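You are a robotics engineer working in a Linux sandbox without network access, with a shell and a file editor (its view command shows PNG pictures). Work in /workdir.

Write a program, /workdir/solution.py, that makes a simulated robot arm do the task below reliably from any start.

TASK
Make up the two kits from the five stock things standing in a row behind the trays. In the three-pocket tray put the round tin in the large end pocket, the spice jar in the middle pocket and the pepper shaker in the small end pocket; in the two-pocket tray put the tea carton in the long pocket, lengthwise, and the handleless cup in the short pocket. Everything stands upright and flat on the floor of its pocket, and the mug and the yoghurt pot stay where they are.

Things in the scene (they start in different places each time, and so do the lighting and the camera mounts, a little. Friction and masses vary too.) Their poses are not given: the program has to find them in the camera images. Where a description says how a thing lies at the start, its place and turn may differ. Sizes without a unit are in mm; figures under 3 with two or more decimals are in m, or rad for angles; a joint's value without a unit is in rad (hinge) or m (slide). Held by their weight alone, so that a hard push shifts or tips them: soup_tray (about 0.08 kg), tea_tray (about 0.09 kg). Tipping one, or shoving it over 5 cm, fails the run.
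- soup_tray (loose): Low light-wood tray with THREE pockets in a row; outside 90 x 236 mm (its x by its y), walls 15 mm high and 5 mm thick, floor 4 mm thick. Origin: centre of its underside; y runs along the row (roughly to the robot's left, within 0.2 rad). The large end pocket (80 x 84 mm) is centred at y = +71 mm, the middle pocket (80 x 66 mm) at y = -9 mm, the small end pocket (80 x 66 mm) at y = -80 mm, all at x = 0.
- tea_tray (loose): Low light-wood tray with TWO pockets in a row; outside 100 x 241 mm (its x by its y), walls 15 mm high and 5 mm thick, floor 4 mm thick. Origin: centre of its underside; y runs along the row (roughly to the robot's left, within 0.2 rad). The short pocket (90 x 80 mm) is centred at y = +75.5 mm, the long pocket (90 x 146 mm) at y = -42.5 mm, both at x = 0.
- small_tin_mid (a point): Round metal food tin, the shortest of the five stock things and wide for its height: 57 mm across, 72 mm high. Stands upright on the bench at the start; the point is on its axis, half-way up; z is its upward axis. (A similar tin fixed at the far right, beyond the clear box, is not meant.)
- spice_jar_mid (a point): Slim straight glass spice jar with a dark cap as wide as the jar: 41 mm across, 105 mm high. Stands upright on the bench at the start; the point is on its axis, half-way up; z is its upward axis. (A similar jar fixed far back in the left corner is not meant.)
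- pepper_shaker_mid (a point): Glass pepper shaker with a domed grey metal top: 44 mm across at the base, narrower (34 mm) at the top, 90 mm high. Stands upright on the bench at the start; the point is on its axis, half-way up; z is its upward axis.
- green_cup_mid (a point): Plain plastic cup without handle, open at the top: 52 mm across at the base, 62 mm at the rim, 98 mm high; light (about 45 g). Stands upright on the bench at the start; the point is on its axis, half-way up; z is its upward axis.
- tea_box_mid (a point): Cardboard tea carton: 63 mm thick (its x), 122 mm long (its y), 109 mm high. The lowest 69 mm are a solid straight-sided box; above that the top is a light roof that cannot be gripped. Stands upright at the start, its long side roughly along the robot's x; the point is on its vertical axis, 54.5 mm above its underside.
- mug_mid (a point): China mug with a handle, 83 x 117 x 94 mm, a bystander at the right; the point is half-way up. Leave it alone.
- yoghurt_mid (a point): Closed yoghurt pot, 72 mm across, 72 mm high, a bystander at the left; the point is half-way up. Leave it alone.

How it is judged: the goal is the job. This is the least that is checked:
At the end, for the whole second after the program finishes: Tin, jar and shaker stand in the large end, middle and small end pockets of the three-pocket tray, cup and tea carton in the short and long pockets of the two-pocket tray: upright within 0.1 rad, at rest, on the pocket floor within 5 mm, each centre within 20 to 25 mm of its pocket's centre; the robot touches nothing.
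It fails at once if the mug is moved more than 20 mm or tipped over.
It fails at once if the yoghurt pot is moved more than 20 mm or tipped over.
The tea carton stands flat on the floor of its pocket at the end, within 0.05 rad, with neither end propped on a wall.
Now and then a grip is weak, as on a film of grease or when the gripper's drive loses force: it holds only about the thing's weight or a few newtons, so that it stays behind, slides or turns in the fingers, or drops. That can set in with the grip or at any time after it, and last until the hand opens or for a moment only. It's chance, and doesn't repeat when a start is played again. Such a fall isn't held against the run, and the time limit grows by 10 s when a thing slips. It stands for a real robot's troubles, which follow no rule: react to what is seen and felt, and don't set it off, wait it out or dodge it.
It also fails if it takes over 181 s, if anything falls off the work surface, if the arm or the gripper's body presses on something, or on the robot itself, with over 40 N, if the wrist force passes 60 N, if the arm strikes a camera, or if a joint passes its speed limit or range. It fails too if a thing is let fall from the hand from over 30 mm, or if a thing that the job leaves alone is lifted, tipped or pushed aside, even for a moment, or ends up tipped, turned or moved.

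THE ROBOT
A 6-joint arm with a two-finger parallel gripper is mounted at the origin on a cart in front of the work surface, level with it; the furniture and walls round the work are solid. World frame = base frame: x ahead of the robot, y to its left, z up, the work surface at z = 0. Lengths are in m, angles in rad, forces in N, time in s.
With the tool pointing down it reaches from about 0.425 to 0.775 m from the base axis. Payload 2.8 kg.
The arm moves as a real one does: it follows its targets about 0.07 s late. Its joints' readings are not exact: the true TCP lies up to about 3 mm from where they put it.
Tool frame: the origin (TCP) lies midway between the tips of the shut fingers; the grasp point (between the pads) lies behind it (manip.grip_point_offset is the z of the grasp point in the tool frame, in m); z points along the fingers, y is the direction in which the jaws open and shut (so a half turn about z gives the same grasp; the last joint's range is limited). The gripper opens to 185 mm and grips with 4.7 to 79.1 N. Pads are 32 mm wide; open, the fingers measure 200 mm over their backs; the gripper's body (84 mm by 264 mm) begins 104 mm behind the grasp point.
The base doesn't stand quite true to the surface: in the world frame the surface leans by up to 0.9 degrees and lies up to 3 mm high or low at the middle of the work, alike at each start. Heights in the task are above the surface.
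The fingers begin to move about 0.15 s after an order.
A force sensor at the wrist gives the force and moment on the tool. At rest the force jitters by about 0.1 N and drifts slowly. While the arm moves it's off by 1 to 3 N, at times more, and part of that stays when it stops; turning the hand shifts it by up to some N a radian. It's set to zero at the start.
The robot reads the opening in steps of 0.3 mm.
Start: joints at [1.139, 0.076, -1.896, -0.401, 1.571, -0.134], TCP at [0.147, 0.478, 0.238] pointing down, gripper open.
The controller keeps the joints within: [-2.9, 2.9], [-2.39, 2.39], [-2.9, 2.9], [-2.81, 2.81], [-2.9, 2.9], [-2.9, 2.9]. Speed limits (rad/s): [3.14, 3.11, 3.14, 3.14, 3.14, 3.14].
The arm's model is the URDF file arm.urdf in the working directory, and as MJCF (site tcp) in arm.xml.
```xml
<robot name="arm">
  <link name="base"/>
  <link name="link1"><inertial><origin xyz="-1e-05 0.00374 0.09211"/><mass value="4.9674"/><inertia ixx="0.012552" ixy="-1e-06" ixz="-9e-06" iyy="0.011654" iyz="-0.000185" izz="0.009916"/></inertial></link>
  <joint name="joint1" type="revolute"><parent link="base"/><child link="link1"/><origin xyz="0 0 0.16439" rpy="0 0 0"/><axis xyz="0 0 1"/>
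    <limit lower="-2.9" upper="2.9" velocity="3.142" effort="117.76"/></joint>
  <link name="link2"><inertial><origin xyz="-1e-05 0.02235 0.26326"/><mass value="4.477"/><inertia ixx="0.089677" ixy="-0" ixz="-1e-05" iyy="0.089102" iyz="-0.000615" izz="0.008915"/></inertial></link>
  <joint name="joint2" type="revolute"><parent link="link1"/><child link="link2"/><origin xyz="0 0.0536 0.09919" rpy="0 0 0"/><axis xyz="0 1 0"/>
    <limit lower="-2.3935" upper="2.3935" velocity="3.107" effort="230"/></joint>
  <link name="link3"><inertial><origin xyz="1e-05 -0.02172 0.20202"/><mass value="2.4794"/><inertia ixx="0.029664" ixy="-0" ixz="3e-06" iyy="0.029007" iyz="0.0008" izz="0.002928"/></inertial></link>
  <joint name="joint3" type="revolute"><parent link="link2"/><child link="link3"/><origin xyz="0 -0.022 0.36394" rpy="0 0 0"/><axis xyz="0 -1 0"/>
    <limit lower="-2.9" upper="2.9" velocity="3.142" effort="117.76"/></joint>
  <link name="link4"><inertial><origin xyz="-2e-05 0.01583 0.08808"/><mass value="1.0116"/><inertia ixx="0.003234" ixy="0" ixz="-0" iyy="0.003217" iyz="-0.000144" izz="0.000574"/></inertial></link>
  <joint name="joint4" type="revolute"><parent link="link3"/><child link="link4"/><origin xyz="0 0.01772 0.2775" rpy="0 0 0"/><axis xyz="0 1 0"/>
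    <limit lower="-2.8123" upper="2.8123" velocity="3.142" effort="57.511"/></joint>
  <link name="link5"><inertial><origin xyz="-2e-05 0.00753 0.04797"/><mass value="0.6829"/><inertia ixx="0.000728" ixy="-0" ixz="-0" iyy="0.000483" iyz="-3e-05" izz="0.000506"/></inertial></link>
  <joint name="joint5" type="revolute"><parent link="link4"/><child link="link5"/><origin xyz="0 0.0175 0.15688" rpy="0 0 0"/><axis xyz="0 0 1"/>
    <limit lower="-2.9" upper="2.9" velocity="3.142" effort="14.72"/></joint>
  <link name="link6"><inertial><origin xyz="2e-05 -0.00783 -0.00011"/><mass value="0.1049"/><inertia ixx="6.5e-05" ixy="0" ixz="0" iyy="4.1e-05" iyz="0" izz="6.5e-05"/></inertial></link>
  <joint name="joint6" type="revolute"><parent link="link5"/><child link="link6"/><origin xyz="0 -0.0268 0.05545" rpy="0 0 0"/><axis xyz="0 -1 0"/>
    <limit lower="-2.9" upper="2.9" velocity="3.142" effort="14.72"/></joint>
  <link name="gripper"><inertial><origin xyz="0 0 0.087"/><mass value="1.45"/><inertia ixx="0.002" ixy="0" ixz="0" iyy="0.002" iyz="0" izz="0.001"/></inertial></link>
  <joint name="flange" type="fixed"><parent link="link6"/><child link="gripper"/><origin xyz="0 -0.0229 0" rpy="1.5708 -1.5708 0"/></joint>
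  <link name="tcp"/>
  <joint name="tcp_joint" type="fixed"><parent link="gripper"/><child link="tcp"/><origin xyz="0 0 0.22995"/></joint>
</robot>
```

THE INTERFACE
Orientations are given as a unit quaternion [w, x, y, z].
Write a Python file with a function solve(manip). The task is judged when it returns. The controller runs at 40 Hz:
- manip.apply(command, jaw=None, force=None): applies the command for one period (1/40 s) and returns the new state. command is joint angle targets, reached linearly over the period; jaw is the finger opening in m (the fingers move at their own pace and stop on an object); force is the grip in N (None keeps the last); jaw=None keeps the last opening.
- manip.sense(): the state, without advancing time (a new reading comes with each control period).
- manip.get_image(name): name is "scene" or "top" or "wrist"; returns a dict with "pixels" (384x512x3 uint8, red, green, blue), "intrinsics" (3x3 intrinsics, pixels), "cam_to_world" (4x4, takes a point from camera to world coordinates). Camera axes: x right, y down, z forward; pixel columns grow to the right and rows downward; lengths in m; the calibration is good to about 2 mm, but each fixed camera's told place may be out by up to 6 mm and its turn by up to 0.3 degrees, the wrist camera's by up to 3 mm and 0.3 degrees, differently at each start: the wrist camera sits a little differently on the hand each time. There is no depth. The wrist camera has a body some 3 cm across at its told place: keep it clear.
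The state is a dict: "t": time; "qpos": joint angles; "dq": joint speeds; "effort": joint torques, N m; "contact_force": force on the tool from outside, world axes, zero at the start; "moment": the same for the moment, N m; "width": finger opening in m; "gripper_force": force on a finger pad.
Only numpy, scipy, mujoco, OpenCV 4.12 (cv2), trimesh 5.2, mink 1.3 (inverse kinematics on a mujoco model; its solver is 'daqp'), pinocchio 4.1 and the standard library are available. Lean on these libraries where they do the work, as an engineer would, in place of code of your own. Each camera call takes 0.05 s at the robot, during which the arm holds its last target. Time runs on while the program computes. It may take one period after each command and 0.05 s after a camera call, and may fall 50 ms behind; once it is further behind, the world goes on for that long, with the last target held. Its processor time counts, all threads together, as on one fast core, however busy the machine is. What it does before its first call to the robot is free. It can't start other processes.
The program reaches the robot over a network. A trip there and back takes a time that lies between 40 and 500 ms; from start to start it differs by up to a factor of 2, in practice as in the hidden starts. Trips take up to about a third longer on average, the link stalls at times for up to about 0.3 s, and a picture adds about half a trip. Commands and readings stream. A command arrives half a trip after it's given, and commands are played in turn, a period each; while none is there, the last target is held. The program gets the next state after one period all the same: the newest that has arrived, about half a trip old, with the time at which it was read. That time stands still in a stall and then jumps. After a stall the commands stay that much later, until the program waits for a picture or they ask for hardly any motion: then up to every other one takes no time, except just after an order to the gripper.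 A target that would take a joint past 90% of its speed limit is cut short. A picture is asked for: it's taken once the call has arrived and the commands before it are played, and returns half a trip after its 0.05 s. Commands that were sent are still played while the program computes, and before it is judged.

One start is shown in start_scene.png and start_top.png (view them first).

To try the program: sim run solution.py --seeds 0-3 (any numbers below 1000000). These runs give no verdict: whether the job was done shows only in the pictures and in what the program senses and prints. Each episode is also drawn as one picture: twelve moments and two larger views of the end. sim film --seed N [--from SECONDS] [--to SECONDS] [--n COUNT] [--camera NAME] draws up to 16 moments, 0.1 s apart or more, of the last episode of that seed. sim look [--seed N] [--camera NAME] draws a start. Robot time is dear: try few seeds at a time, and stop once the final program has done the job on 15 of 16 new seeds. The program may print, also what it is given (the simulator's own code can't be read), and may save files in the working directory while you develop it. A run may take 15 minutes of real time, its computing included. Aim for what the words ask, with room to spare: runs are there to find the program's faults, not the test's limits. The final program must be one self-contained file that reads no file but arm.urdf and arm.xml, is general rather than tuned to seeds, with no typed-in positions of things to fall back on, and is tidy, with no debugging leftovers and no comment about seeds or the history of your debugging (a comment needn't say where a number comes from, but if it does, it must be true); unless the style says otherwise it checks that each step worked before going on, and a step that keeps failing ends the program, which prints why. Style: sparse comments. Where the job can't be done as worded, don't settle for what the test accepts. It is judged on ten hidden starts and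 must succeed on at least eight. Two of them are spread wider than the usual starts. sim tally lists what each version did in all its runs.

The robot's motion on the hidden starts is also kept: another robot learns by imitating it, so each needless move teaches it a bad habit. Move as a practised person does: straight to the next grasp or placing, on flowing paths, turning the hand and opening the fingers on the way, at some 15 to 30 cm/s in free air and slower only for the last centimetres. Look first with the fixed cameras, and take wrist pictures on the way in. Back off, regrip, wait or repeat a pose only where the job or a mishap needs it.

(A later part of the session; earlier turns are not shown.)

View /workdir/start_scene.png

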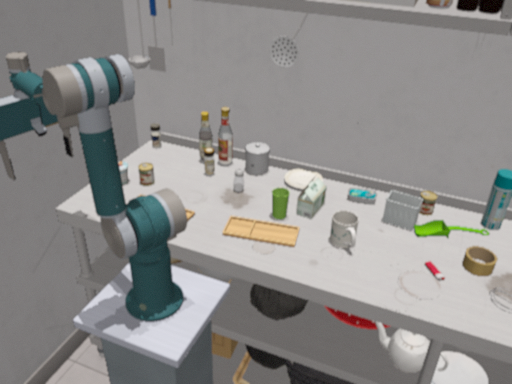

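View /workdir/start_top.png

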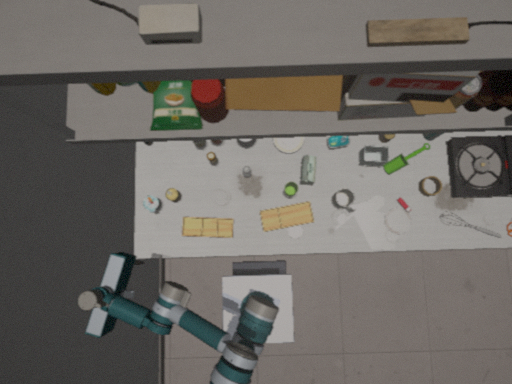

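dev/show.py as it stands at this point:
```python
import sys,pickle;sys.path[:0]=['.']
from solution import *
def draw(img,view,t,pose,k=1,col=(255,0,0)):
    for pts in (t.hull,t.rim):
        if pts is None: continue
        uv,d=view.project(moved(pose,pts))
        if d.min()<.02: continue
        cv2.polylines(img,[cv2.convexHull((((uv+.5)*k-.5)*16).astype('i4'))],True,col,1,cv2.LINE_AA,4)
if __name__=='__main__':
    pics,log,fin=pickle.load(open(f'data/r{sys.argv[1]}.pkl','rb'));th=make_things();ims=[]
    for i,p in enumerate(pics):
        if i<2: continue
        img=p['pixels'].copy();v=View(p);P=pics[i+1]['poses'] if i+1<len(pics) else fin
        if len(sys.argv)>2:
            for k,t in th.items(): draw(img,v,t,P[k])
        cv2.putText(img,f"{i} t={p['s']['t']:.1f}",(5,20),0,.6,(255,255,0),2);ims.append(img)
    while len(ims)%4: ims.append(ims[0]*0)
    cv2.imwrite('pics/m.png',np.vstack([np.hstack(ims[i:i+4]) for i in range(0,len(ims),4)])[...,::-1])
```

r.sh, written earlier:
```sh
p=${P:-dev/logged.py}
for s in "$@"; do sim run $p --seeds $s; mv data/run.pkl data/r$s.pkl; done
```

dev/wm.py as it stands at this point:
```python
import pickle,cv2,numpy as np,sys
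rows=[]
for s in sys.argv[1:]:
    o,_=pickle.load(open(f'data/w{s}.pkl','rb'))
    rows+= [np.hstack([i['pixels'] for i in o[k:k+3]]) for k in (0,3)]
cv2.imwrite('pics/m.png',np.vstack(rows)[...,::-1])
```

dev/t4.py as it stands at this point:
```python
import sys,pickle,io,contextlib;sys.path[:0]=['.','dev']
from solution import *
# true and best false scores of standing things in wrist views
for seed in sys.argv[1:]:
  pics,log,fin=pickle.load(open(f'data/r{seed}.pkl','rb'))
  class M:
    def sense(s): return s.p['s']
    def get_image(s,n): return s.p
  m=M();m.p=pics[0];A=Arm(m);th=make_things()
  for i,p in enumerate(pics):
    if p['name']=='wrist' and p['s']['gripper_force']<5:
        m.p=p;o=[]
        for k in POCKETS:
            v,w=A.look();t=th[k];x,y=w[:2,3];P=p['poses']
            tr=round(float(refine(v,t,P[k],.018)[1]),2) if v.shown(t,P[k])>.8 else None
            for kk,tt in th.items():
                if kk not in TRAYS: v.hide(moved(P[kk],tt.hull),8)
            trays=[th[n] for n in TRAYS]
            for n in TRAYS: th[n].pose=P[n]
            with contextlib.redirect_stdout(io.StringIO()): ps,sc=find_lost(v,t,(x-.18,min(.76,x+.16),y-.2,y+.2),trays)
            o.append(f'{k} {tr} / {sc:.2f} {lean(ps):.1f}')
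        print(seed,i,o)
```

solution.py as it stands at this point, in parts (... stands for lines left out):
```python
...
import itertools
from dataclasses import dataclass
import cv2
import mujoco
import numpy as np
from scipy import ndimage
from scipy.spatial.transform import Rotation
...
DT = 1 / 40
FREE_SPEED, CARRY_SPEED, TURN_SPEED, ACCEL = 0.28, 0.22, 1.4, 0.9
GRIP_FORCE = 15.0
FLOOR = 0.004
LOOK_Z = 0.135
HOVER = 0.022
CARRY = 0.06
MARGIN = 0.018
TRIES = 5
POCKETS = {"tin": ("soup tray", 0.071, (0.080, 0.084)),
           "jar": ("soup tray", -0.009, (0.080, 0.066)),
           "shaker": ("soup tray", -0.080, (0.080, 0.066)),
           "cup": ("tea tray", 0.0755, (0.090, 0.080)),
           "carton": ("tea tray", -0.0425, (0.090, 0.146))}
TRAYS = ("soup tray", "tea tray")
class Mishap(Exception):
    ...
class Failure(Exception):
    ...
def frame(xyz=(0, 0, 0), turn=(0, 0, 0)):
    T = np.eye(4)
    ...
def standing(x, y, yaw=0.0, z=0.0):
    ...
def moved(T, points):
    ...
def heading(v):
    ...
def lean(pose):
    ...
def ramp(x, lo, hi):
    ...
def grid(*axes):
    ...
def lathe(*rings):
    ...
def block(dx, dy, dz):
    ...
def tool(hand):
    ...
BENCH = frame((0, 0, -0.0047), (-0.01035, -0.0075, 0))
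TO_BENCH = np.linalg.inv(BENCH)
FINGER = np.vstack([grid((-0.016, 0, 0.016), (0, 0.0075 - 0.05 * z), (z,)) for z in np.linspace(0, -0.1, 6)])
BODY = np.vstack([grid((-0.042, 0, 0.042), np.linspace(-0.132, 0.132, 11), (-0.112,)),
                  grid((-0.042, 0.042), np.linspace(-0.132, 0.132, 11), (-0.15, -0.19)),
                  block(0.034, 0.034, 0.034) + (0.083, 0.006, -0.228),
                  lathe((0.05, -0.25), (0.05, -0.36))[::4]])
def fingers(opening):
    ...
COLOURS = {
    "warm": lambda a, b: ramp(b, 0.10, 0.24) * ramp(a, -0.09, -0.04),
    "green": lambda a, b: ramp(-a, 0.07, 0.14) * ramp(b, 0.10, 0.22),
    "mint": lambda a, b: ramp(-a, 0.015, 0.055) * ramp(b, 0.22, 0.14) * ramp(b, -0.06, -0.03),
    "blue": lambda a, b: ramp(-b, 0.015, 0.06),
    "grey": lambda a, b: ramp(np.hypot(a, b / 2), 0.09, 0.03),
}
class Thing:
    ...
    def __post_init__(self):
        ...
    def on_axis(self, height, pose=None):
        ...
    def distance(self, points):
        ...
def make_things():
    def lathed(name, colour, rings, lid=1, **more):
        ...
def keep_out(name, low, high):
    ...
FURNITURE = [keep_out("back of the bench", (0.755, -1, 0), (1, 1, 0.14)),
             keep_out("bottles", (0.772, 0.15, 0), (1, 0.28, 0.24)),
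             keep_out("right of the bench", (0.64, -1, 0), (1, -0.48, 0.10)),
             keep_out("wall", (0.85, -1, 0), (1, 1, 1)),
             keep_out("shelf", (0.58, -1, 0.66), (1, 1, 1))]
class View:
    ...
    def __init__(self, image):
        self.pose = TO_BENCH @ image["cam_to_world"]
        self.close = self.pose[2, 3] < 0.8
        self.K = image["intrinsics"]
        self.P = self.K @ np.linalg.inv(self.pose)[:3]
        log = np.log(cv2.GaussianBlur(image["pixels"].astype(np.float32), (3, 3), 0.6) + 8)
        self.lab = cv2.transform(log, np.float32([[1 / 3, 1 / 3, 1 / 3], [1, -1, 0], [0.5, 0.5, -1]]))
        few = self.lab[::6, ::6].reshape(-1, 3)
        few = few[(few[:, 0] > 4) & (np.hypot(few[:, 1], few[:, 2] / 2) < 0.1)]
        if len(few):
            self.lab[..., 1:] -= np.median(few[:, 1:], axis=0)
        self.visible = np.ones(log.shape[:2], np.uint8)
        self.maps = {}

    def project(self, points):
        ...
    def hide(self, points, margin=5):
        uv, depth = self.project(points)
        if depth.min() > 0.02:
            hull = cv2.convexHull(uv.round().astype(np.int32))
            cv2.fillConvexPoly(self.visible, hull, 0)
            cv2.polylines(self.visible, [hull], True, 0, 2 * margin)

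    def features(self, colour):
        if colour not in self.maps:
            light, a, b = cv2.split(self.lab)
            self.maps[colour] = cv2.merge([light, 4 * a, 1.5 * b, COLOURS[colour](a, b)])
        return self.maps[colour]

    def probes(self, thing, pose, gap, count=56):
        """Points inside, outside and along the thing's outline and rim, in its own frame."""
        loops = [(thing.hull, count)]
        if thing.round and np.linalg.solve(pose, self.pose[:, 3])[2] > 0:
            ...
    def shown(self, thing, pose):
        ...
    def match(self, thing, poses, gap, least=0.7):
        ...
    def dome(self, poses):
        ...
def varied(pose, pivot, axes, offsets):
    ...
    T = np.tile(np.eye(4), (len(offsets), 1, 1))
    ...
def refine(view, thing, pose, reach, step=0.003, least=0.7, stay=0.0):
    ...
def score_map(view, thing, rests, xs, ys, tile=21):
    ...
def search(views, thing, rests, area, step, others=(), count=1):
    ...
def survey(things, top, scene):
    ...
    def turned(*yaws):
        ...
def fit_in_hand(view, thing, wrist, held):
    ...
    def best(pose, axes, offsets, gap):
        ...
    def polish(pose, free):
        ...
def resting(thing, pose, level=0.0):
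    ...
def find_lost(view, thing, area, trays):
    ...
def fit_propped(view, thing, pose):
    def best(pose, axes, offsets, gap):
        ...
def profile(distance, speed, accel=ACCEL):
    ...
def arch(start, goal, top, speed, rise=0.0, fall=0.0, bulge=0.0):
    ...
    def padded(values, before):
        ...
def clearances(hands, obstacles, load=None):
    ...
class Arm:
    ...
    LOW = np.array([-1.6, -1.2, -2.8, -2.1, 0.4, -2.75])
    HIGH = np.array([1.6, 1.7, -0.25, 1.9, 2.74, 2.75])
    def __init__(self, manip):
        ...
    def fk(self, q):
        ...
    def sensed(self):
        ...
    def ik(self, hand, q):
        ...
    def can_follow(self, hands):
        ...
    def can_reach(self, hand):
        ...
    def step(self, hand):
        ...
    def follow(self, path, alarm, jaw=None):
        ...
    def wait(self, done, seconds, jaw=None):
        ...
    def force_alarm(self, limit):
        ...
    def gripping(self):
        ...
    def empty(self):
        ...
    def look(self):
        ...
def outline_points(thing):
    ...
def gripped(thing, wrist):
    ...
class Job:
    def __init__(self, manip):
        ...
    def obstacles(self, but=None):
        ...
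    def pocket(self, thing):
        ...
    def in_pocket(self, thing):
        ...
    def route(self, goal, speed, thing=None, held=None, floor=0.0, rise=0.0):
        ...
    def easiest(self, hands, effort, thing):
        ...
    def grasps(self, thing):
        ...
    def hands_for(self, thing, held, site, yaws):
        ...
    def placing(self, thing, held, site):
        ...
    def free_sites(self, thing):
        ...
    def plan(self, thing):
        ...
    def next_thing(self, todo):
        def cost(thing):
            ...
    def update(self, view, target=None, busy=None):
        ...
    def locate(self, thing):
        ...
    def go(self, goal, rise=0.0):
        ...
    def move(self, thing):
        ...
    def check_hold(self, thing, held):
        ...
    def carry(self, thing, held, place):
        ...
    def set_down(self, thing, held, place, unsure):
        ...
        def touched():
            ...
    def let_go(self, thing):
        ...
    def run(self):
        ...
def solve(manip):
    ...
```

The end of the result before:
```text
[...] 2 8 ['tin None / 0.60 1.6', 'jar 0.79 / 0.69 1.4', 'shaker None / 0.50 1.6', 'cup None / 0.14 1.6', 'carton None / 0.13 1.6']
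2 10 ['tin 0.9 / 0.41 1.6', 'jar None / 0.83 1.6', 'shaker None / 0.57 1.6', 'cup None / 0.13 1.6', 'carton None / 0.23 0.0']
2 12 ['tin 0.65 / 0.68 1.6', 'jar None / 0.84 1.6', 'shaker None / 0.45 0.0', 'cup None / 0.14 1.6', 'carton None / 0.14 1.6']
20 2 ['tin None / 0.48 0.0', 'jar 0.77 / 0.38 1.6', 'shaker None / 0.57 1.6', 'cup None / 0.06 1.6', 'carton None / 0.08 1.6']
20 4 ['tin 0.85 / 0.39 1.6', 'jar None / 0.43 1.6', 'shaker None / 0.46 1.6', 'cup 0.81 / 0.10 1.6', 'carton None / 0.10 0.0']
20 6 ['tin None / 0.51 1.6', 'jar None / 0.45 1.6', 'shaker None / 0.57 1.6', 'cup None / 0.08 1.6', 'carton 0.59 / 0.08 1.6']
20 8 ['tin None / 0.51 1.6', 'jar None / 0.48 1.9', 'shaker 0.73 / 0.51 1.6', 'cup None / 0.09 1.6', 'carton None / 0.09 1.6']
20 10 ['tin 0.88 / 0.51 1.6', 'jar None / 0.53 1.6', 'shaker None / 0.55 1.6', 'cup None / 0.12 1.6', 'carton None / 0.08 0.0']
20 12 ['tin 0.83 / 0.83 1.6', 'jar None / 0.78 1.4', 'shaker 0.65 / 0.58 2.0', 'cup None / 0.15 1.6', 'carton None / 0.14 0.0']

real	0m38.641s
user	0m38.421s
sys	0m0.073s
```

```bash
cd /workdir; cat > dev/dropdata.py <<'E'
exec(compile(open('/workdir/dev/logged.py').read(),'logged','exec'))
rng=np.random.default_rng()
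_follow=Arm.follow
def follow(self,path,alarm,jaw=None):
    if jaw is None: return _follow(self,path,alarm,jaw)
    k=int(len(path)*rng.uniform(.35,.85));w=self.state['width'];n=[0];ap=self.manip.apply;print('drop at',k,len(path),path[k,:3].round(3))
    def apply(q,jaw=None,force=None):
        n[0]+=1;return ap(q,jaw=w+.003 if k-6<=n[0]<k+3 else jaw,force=force)
    self.manip.apply=apply
    try: return _follow(self,path,alarm,jaw)
    finally: del self.manip.apply
Arm.follow=follow
def locate(self,thing):
    arm=self.arm;x,y=thing.pose[:2,3];x, y = np.clip(x, 0.43, 0.64), np.clip(y, -0.36, 0.36)
    self.go(np.array([x, y, 0.19, np.clip(arm.hand[3], -0.6, 0.6), 0, 0.14]), rise=0.15 - arm.hand[2])
    arm.look();self.manip.pics[-1]['lost']=thing.name
    thing.pose=standing(0,2)
Job.locate=locate;Job.in_pocket=lambda s,t:True
E
P=dev/dropdata.py sh dev/r.sh 3 11 | grep -v '^      '; cat > dev/lostm.py <<'E'
import sys,pickle,cv2,numpy as np
ims=[]
for s in sys.argv[1:]:
    pics=pickle.load(open(f'data/r{s}.pkl','rb'))[0]
    for p in [p for p in pics if 'lost' in p]+[pics[-1]]:
        i=p['pixels'].copy();cv2.putText(i,s+p.get('lost',''),(5,20),0,.6,(255,255,0),2);ims.append(i)
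while len(ims)%4: ims.append(ims[0]*0)
cv2.imwrite('pics/m.png',np.vstack([np.hstack(ims[i:i+4]) for i in range(0,len(ims),4)])[...,::-1])
E
python dev/lostm.py 3 11
```

View /workdir/pics/m.png

```text
seed 3: ran (32.46 s, 1.41 s of it while the program computed)
  peaks (forces smoothed over 0.04 s; joint_speed as a share of its limit): {'wrist_N': 12.09, 'joint_speed': 0.5}
  printed:
    tin 0.0
    The tin: there is no room to move it.
    shaker 4.1583
    drop at 112 136 [ 0.401 -0.256  0.136]
    The shaker: it slipped out of the fingers.
    carton 11.7833
    drop at 65 128 [ 0.49  -0.109  0.108]
    The carton: it slipped out of the fingers.
    jar 17.9083
    drop at 38 90 [ 0.479 -0.053  0.137]
    The jar: it slipped out of the fingers.
    cup 22.7667
    drop at 86 102 [0.423 0.253 0.119]
    Both kits are made up.
seed 3 drawn, picture: /workdir/pics/film_35_3.png
1 run
seed 11: ran (37.77 s, 0.9 s of it while the program computed)
  peaks (forces smoothed over 0.04 s; joint_speed as a share of its limit): {'wrist_N': 15.29, 'joint_speed': 0.45}
  printed:
    carton 0.0
    drop at 55 93 [0.479 0.054 0.107]
    The carton: it slipped out of the fingers.
    tin 8.8833
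    drop at 68 103 [0.45  0.154 0.105]
    The tin: it slipped out of the fingers.
    cup 15.1333
    drop at 52 77 [0.524 0.067 0.13 ]
    jar 22.6917
    drop at 51 114 [ 0.522 -0.053  0.137]
    The jar: it slipped out of the fingers.
    shaker 28.675
    drop at 62 123 [ 0.499 -0.115  0.116]
    The shaker: it slipped out of the fingers.
    Both kits are made up.
seed 11 drawn, picture: /workdir/pics/film_36_11.png
1 run
```

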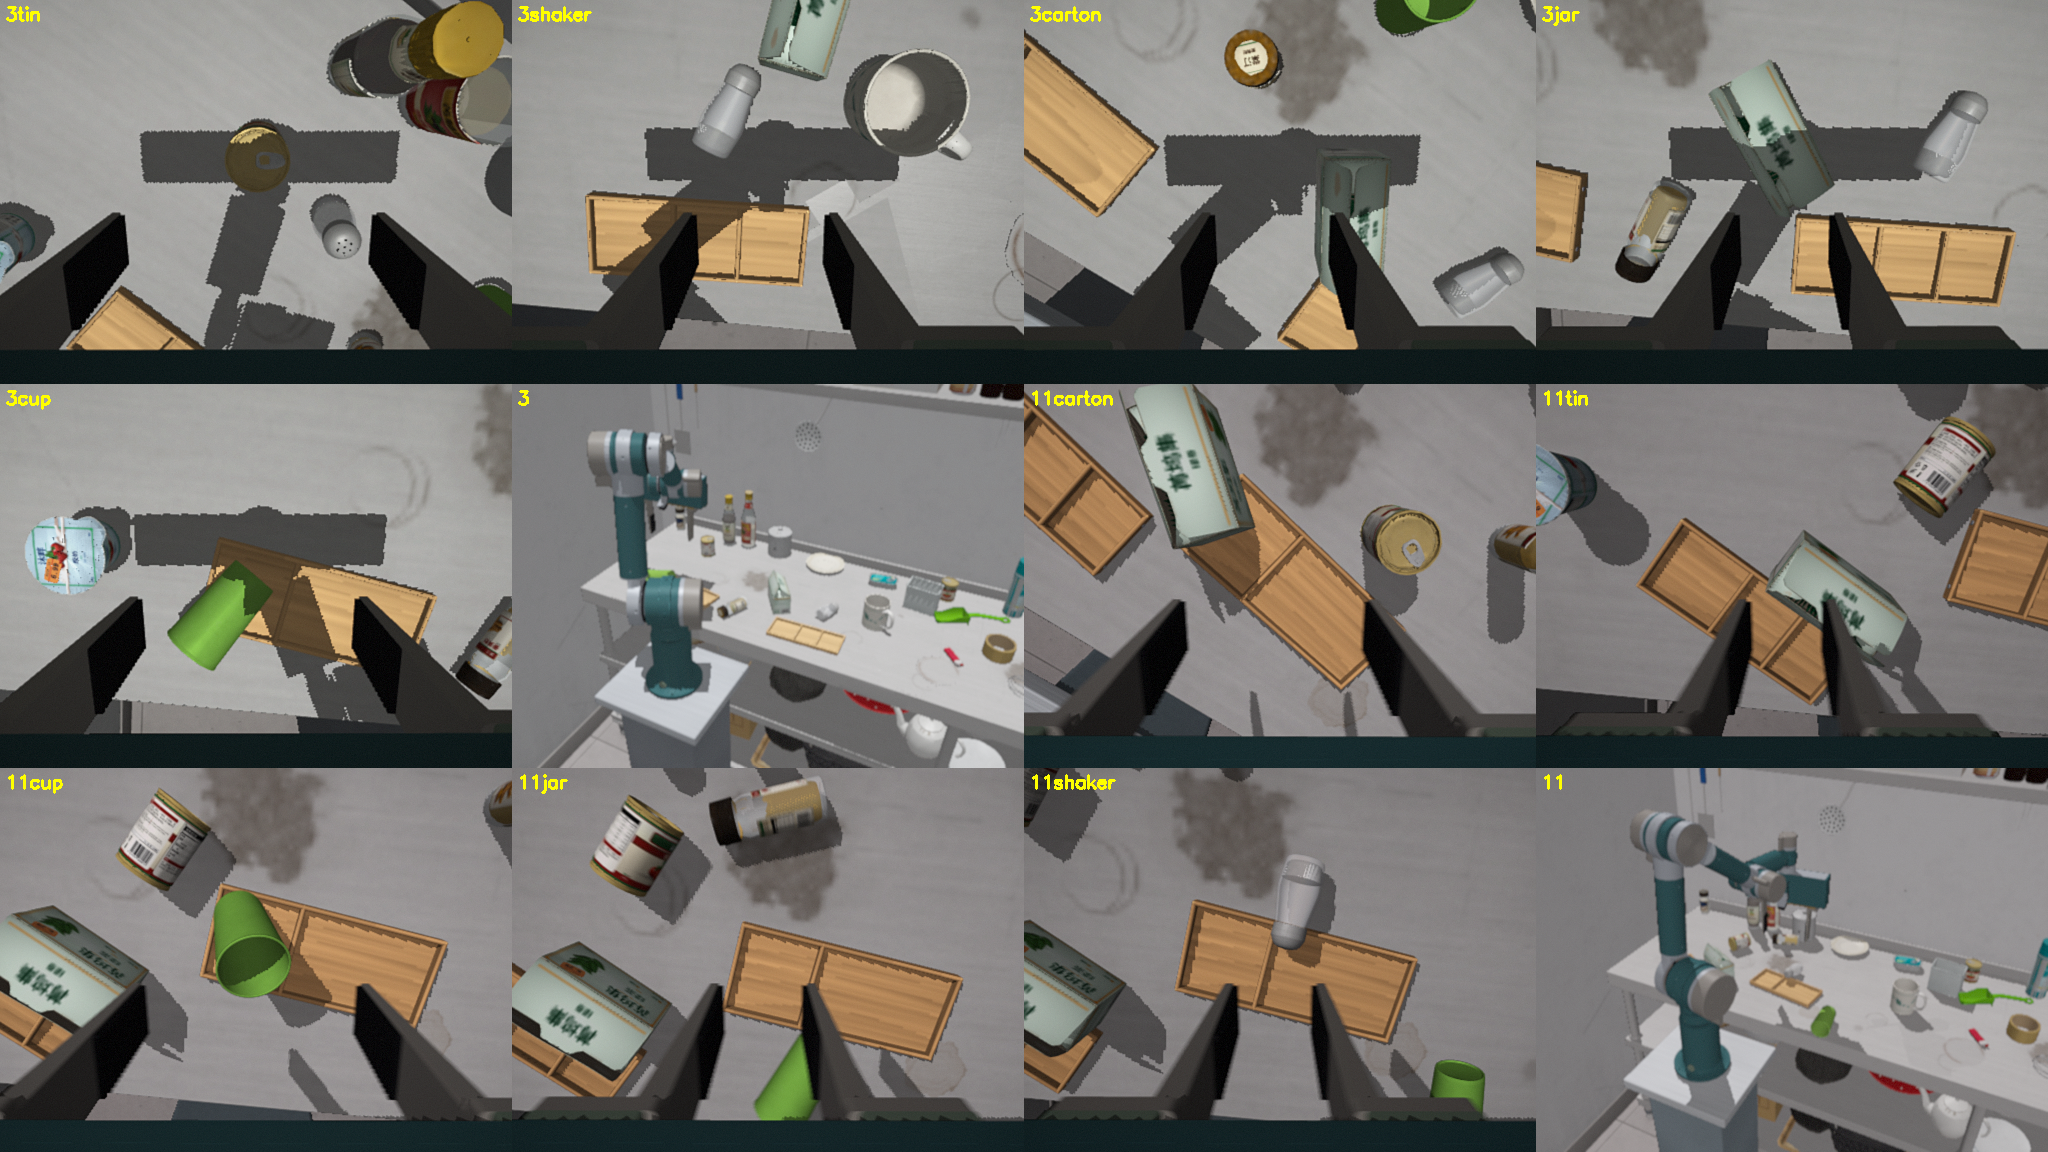

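```bash
cd /workdir; export OMP_NUM_THREADS=1; python - <<'E'
import pickle
from solution import *
np.set_printoptions(precision=3,suppress=True)
pics,log,fin=pickle.load(open('data/r3.pkl','rb'))
class M:
    def sense(s): return pics[0]['s']
J=Job(M());A=J.arm
for k,t in J.things.items(): t.pose=pics[2]['poses'][k]
print(J.pocket(J.things['tin'])[:3,3])
q=A.q
for r in (.6,.5,.45,.42,.4,.38,.36,.34,.32):
    for h in np.linspace(A.hand,[r,0,.044,0,0,0],5): q=A.ik(h,q)
    print(r,q,A.data.body('link4').xpos)
E
python - <<'E'
s=open('solution.py').read()
s=s.replace('''        self.maps = {}
''','''        self.maps = {}
        self.novel = None
''',1)
s=s.replace('''    def features(self, colour):
        if colour not in self.maps:
            light, a, b = cv2.split(self.lab)
            self.maps[colour] = cv2.merge([light, 4 * a, 1.5 * b, COLOURS[colour](a, b)])
''','''    def discount(self, trays):
        """From now on, "printed" means unlike the bench or the tray behind."""
        chroma = self.lab[..., 1:] * np.float32((1, 0.5))
        unlike = np.linalg.norm(chroma, axis=-1)
        for tray in trays:
            mask = np.zeros_like(self.visible)
            uv, depth = self.project(moved(tray.pose, tray.hull))
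            cv2.fillConvexPoly(mask, cv2.convexHull(uv.round().astype(np.int32)), 1)
            inside = cv2.erode(mask, np.ones((9, 9), np.uint8)) > 0
            if depth.min() > 0.02 and (inside & (self.visible > 0)).any():
                wood = np.median(chroma[inside & (self.visible > 0)], axis=0)
                share = (chroma @ wood / (wood @ wood)).clip(0.7 * inside, 1.3)
                near = cv2.dilate(mask, np.ones((9, 9), np.uint8)) > 0
                unlike[near] = np.linalg.norm(chroma - share[..., None] * wood, axis=-1)[near]
        spread = ndimage.maximum_filter(cv2.medianBlur(unlike, 3), 5)
        self.novel = ramp(spread, 0.05, 0.11) * self.visible
        self.maps["printed"] = np.dstack([self.features("warm")[..., :3], self.novel])

    def features(self, colour):
        if colour not in self.maps:
            light, a, b = cv2.split(self.lab)
            self.maps[colour] = cv2.merge([light, 4 * a, 1.5 * b, COLOURS[colour](a, b)])
''')
open('solution.py','w').write(s)
E
cat > dev/t5.py <<'E'
import sys,pickle,io,contextlib;sys.path[:0]=['.','dev']
from solution import *
from show import draw
ims=[]
for seed,n,names in ((3,1,['shaker']),(3,3,['jar','shaker']),(3,4,['cup']),(11,0,['carton']),(11,1,['tin']),(11,2,['cup','tin']),(11,3,['jar','tin']),(11,4,['shaker'])):
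    pics,log,fin=pickle.load(open(f'data/r{seed}.pkl','rb'));p=[p for p in pics if 'lost' in p][n]
    class M:
        def sense(s): return p['s']
        def get_image(s,n): return p
    J=Job(M())
    img=p['pixels'].copy()
    for name in names:
        for k,t in J.things.items(): t.pose=p['poses'][k];t.exact=True
        v,w=J.arm.look();t=J.things[name];x,y=w[:2,3]
        J.update(v,busy=t);v.discount(J.trays);print(seed,name)
        ps,sc=find_lost(v,t,(x-.18,min(.76,x+.16),y-.2,y+.2),J.trays);draw(img,v,t,ps)
    ims+=[img,np.repeat((v.novel*255).astype('u1')[...,None],3,2)]
cv2.imwrite('pics/m.png',np.vstack([np.hstack(ims[i:i+4]) for i in range(0,len(ims),4)])[...,::-1])
E
python dev/t5.py
```

View /workdir/pics/m.png

```text
[ 0.344 -0.195  0.004]
0.6 [-0.106  0.664 -1.875 -0.977  1.561 -0.106] [0.385 0.009 0.322]
0.5 [-0.128  0.519 -2.253 -1.21   1.561 -0.128] [0.285 0.013 0.321]
0.45 [-0.142  0.462 -2.432 -1.332  1.562 -0.142] [0.235 0.016 0.32 ]
0.42 [-0.153  0.434 -2.538 -1.411  1.562 -0.153] [0.205 0.018 0.32 ]
0.4 [-0.16   0.421 -2.609 -1.468  1.562 -0.16 ] [0.185 0.02  0.32 ]
0.38 [-0.169  0.412 -2.681 -1.532  1.562 -0.169] [0.165 0.022 0.32 ]
0.36 [-0.179  1.962 -3.529 -3.93   1.562 -0.179] [0.146 0.024 0.32 ]
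0.34 [-0.189  1.836 -3.453 -3.727  1.562 -0.189] [0.126 0.026 0.319]
0.32 [-0.201  0.462 -2.913 -1.814  1.562 -0.201] [0.106 0.029 0.319]
    soup tray [-7.9 -7.1] 0.87 0.84 True
3 shaker
    lost [(0.76, [0.494, -0.288, 0.02], [0.92, -0.39, 0.0]), (0.52, [0.487, -0.285, 0.02], [-0.87, 0.49, 0.0]), (0.52, [0.471, -0.281, 0.045], [0.0, 0.0, 1.0]), (0.5, [0.413, -0.394, 0.02], [0.17, -0.99, 0.0])]
    soup tray [-8.2 -7.5] 0.86 0.8 True
3 jar
    lost [(0.72, [0.361, 0.005, 0.021], [-0.9, 0.43, 0.0]), (0.7, [0.33, -0.033, 0.021], [-0.27, -0.96, 0.0]), (0.68, [0.361, 0.005, 0.021], [0.9, -0.43, 0.0]), (0.63, [0.258, -0.124, 0.021], [0.38, 0.92, 0.0])]
    soup tray [-8.2 -7.5] 0.86 0.77 True
3 shaker
    lost [(0.64, [0.377, -0.102, 0.02], [-1.0, 0.04, 0.0]), (0.61, [0.492, -0.285, 0.02], [0.96, -0.29, 0.0]), (0.58, [0.262, -0.121, 0.02], [-0.4, -0.92, 0.0]), (0.55, [0.419, -0.217, 0.02], [-0.02, 1.0, 0.0])]
    tea tray [1.5 1.5] 0.75 0.84 True
3 cup
    lost [(0.82, [0.375, 0.311, 0.031], [-0.82, 0.56, 0.12]), (0.74, [0.374, 0.312, 0.031], [-0.83, 0.56, 0.0]), (0.47, [0.372, 0.313, 0.031], [0.88, -0.47, 0.0]), (0.42, [0.372, 0.313, 0.031], [0.89, -0.46, -0.0])]
    soup tray [ 4.9 -0.4] 0.76 0.5 True
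    tea tray [ 3.8 -1.5] 0.74 0.88 True
11 carton
    lost [(0.47, [0.49, 0.078, 0.07], [0.21, 0.05, 0.98]), (0.46, [0.486, 0.084, 0.054], [0.0, 0.0, 1.0]), (0.42, [0.487, 0.077, 0.066], [0.57, 0.79, -0.21]), (0.37, [0.484, 0.079, 0.068], [0.59, 0.78, -0.2])]
    soup tray [-4.9  1.9] 0.09 0.8 True
    tea tray [-0.7 -1.1] 0.86 0.43 True
11 tin
    lost [(0.78, [0.534, 0.1, 0.029], [-0.85, 0.53, 0.0]), (0.75, [0.418, 0.331, 0.056], [-0.78, 0.45, 0.43]), (0.75, [0.421, 0.33, 0.051], [0.84, -0.48, -0.24]), (0.74, [0.534, 0.101, 0.029], [0.85, -0.52, 0.0])]
    soup tray [ 2.6 -1.5] 0.15 0.52 True
    tea tray [ 0.  -0.4] 0.8 0.88 True
11 cup
    lost [(0.76, [0.457, 0.019, 0.055], [-0.29, -0.2, 0.94]), (0.53, [0.446, 0.011, 0.049], [0.0, 0.0, 1.0]), (0.4, [0.451, 0.02, 0.031], [-0.99, -0.16, 0.0]), (0.35, [0.449, 0.02, 0.029], [-0.98, -0.16, 0.06])]
    soup tray [ 2.6 -1.5] 0.15 0.52 True
    tea tray [ 0.  -0.4] 0.89 0.77 True
11 tin
    lost [(0.81, [0.461, 0.025, 0.029], [0.99, -0.17, 0.0]), (0.78, [0.463, 0.023, 0.037], [0.98, -0.18, -0.08]), (0.76, [0.283, 0.102, 0.029], [0.48, 0.88, 0.0]), (0.75, [0.436, -0.144, 0.029], [0.99, -0.11, 0.0])]
    soup tray [-0.4  6. ] 0.2 0.41 True
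    tea tray [-0.4 -0.4] 0.88 0.88 True
11 jar
    lost [(0.75, [0.419, 0.008, 0.021], [0.16, 0.99, 0.0]), (0.68, [0.42, 0.008, 0.022], [0.17, 0.98, 0.03]), (0.63, [0.322, 0.009, 0.021], [0.34, -0.94, 0.0]), (0.63, [0.608, 0.033, 0.02], [-0.31, 0.95, 0.0])]
    soup tray [-0.4  6. ] 0.2 0.41 True
    tea tray [ 0.  -0.4] 0.88 0.77 True
11 tin
    lost [(0.82, [0.564, 0.151, 0.029], [0.86, -0.51, 0.0]), (0.81, [0.564, 0.152, 0.029], [-0.86, 0.51, 0.0]), (0.78, [0.434, 0.021, 0.029], [0.17, 0.99, 0.0]), (0.77, [0.437, 0.022, 0.035], [0.16, 0.99, 0.04])]
    soup tray [-2.3  5.6] 0.11 0.46 True
    tea tray [-1.5 -0.8] 0.79 0.82 True
11 shaker
    lost [(0.62, [0.509, -0.054, 0.02], [-1.0, 0.1, 0.0]), (0.6, [0.507, -0.054, 0.026], [-0.94, 0.1, -0.34]), (0.56, [0.512, -0.051, 0.02], [0.99, -0.11, 0.0]), (0.55, [0.581, 0.164, 0.02], [0.88, -0.47, 0.0])]
```

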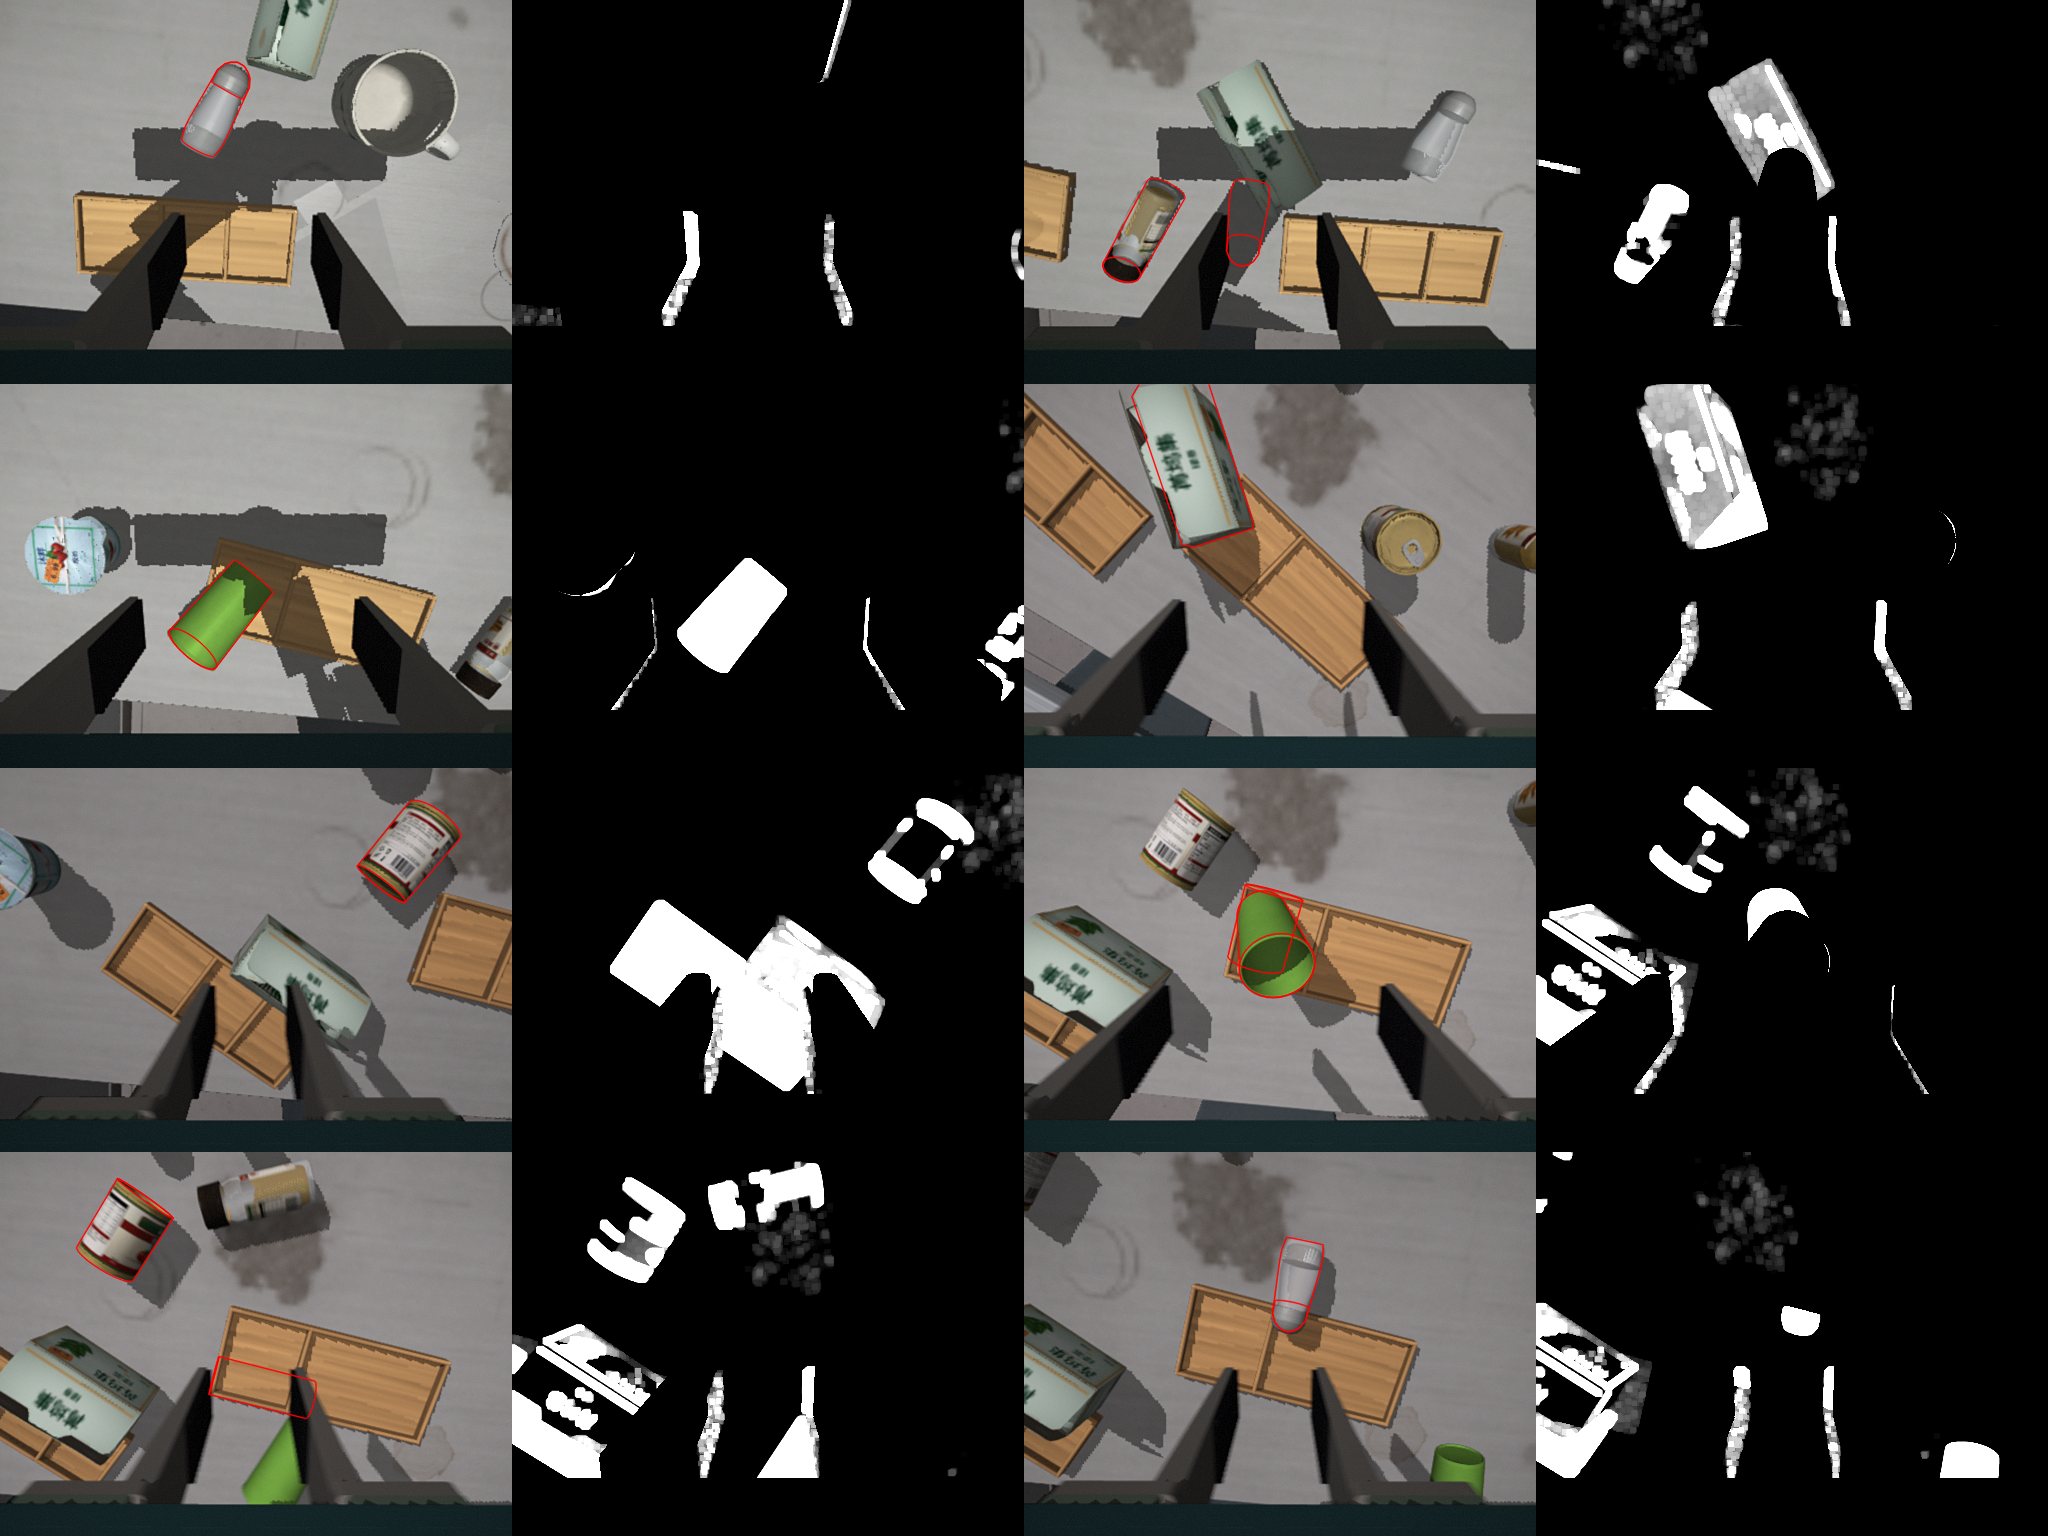

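```bash
cd /workdir; export OMP_NUM_THREADS=1; python - <<'E'
import pickle
from solution import *
np.set_printoptions(precision=2,suppress=True,linewidth=200)
th=make_things();t=th['tin'];rows=[]
def unwrap(p,pose):
    v=View(p);pose,sc=refine(v,t,pose,.015)
    a=heading(np.linalg.solve(pose,v.pose[:,3]))+np.linspace(-1.1,1.1,120);z=np.linspace(.074,-.002,152)
    A,Z=np.meshgrid(a,z);uv=v.project(moved(pose,np.stack([.0285*np.cos(A),.0285*np.sin(A),Z],-1)))[0].astype('f4')
    print(cv2.remap(v.lab,uv,None,1)[4:-4:6,:,1].mean(1));rows.append(cv2.resize(cv2.remap(p['pixels'],uv,None,1),None,fx=2,fy=2))
pics=pickle.load(open('data/r11.pkl','rb'))[0];L=[p for p in pics if 'lost' in p]
for n,c,u in((1,(.534,.1,.0285),(-.85,.53)),(2,(.545,.118,.0285),(-.85,.53)),(3,(.564,.151,.0285),(-.86,.51))):
    unwrap(L[n],standing(*c[:2],heading(u),c[2])@frame(turn=(0,np.pi/2,0))@frame((0,0,-.036)))
unwrap(L[0],L[0]['poses']['tin'])
for s,i in((2,3),(20,2),(20,4)): unwrap(pickle.load(open(f'data/w{s}.pkl','rb'))[0][i],pickle.load(open(f'data/p{s}.pkl','rb'))['tin'])
cv2.imwrite('pics/a.png',np.hstack(rows)[...,::-1])
E
```

View /workdir/pics/a.png

```text
[ 0.14  0.14 -0.21  0.58  0.07  0.    0.    0.    0.01  0.06  0.    0.    0.    0.01  0.04  0.11  0.07 -0.   -0.    0.05  0.34  0.09  0.01  0.14]
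[ 0.05  0.14 -0.18  0.53  0.05  0.    0.    0.    0.01  0.28  0.    0.    0.    0.    0.04  0.07  0.03 -0.   -0.    0.1   0.14  0.09  0.08  0.14]
[ 0.01  0.13 -0.03  0.91  0.65  0.04  0.02  0.03  0.14  0.55  0.16  0.03  0.01  0.01  0.17  0.68  0.49  0.13 -0.22 -0.21  0.05  0.05 -0.05  0.14]
[0.12 0.09 0.08 0.11 0.14 0.11 0.08 0.1  0.12 0.1  0.06 0.03 0.01 0.01 0.01 0.01 0.02 0.03 0.05 0.07 0.08 0.06 0.05 0.03]
[0.11 0.1  0.07 0.03 0.01 0.02 0.05 0.08 0.1  0.1  0.11 0.12 0.14 0.18 0.2  0.2  0.18 0.15 0.12 0.09 0.06 0.04 0.03 0.02]
[ 0.12  0.12  0.06  0.06  0.04 -0.14 -0.18  0.06  0.33  0.42  0.2   0.03 -0.04  0.03  0.21  0.31  0.27  0.18  0.12  0.15  0.3   0.28  0.11  0.07]
[0.12 0.06 0.02 0.06 0.09 0.03 0.   0.01 0.03 0.04 0.02 0.01 0.01 0.04 0.07 0.05 0.02 0.01 0.01 0.04 0.1  0.09 0.07 0.04]
```

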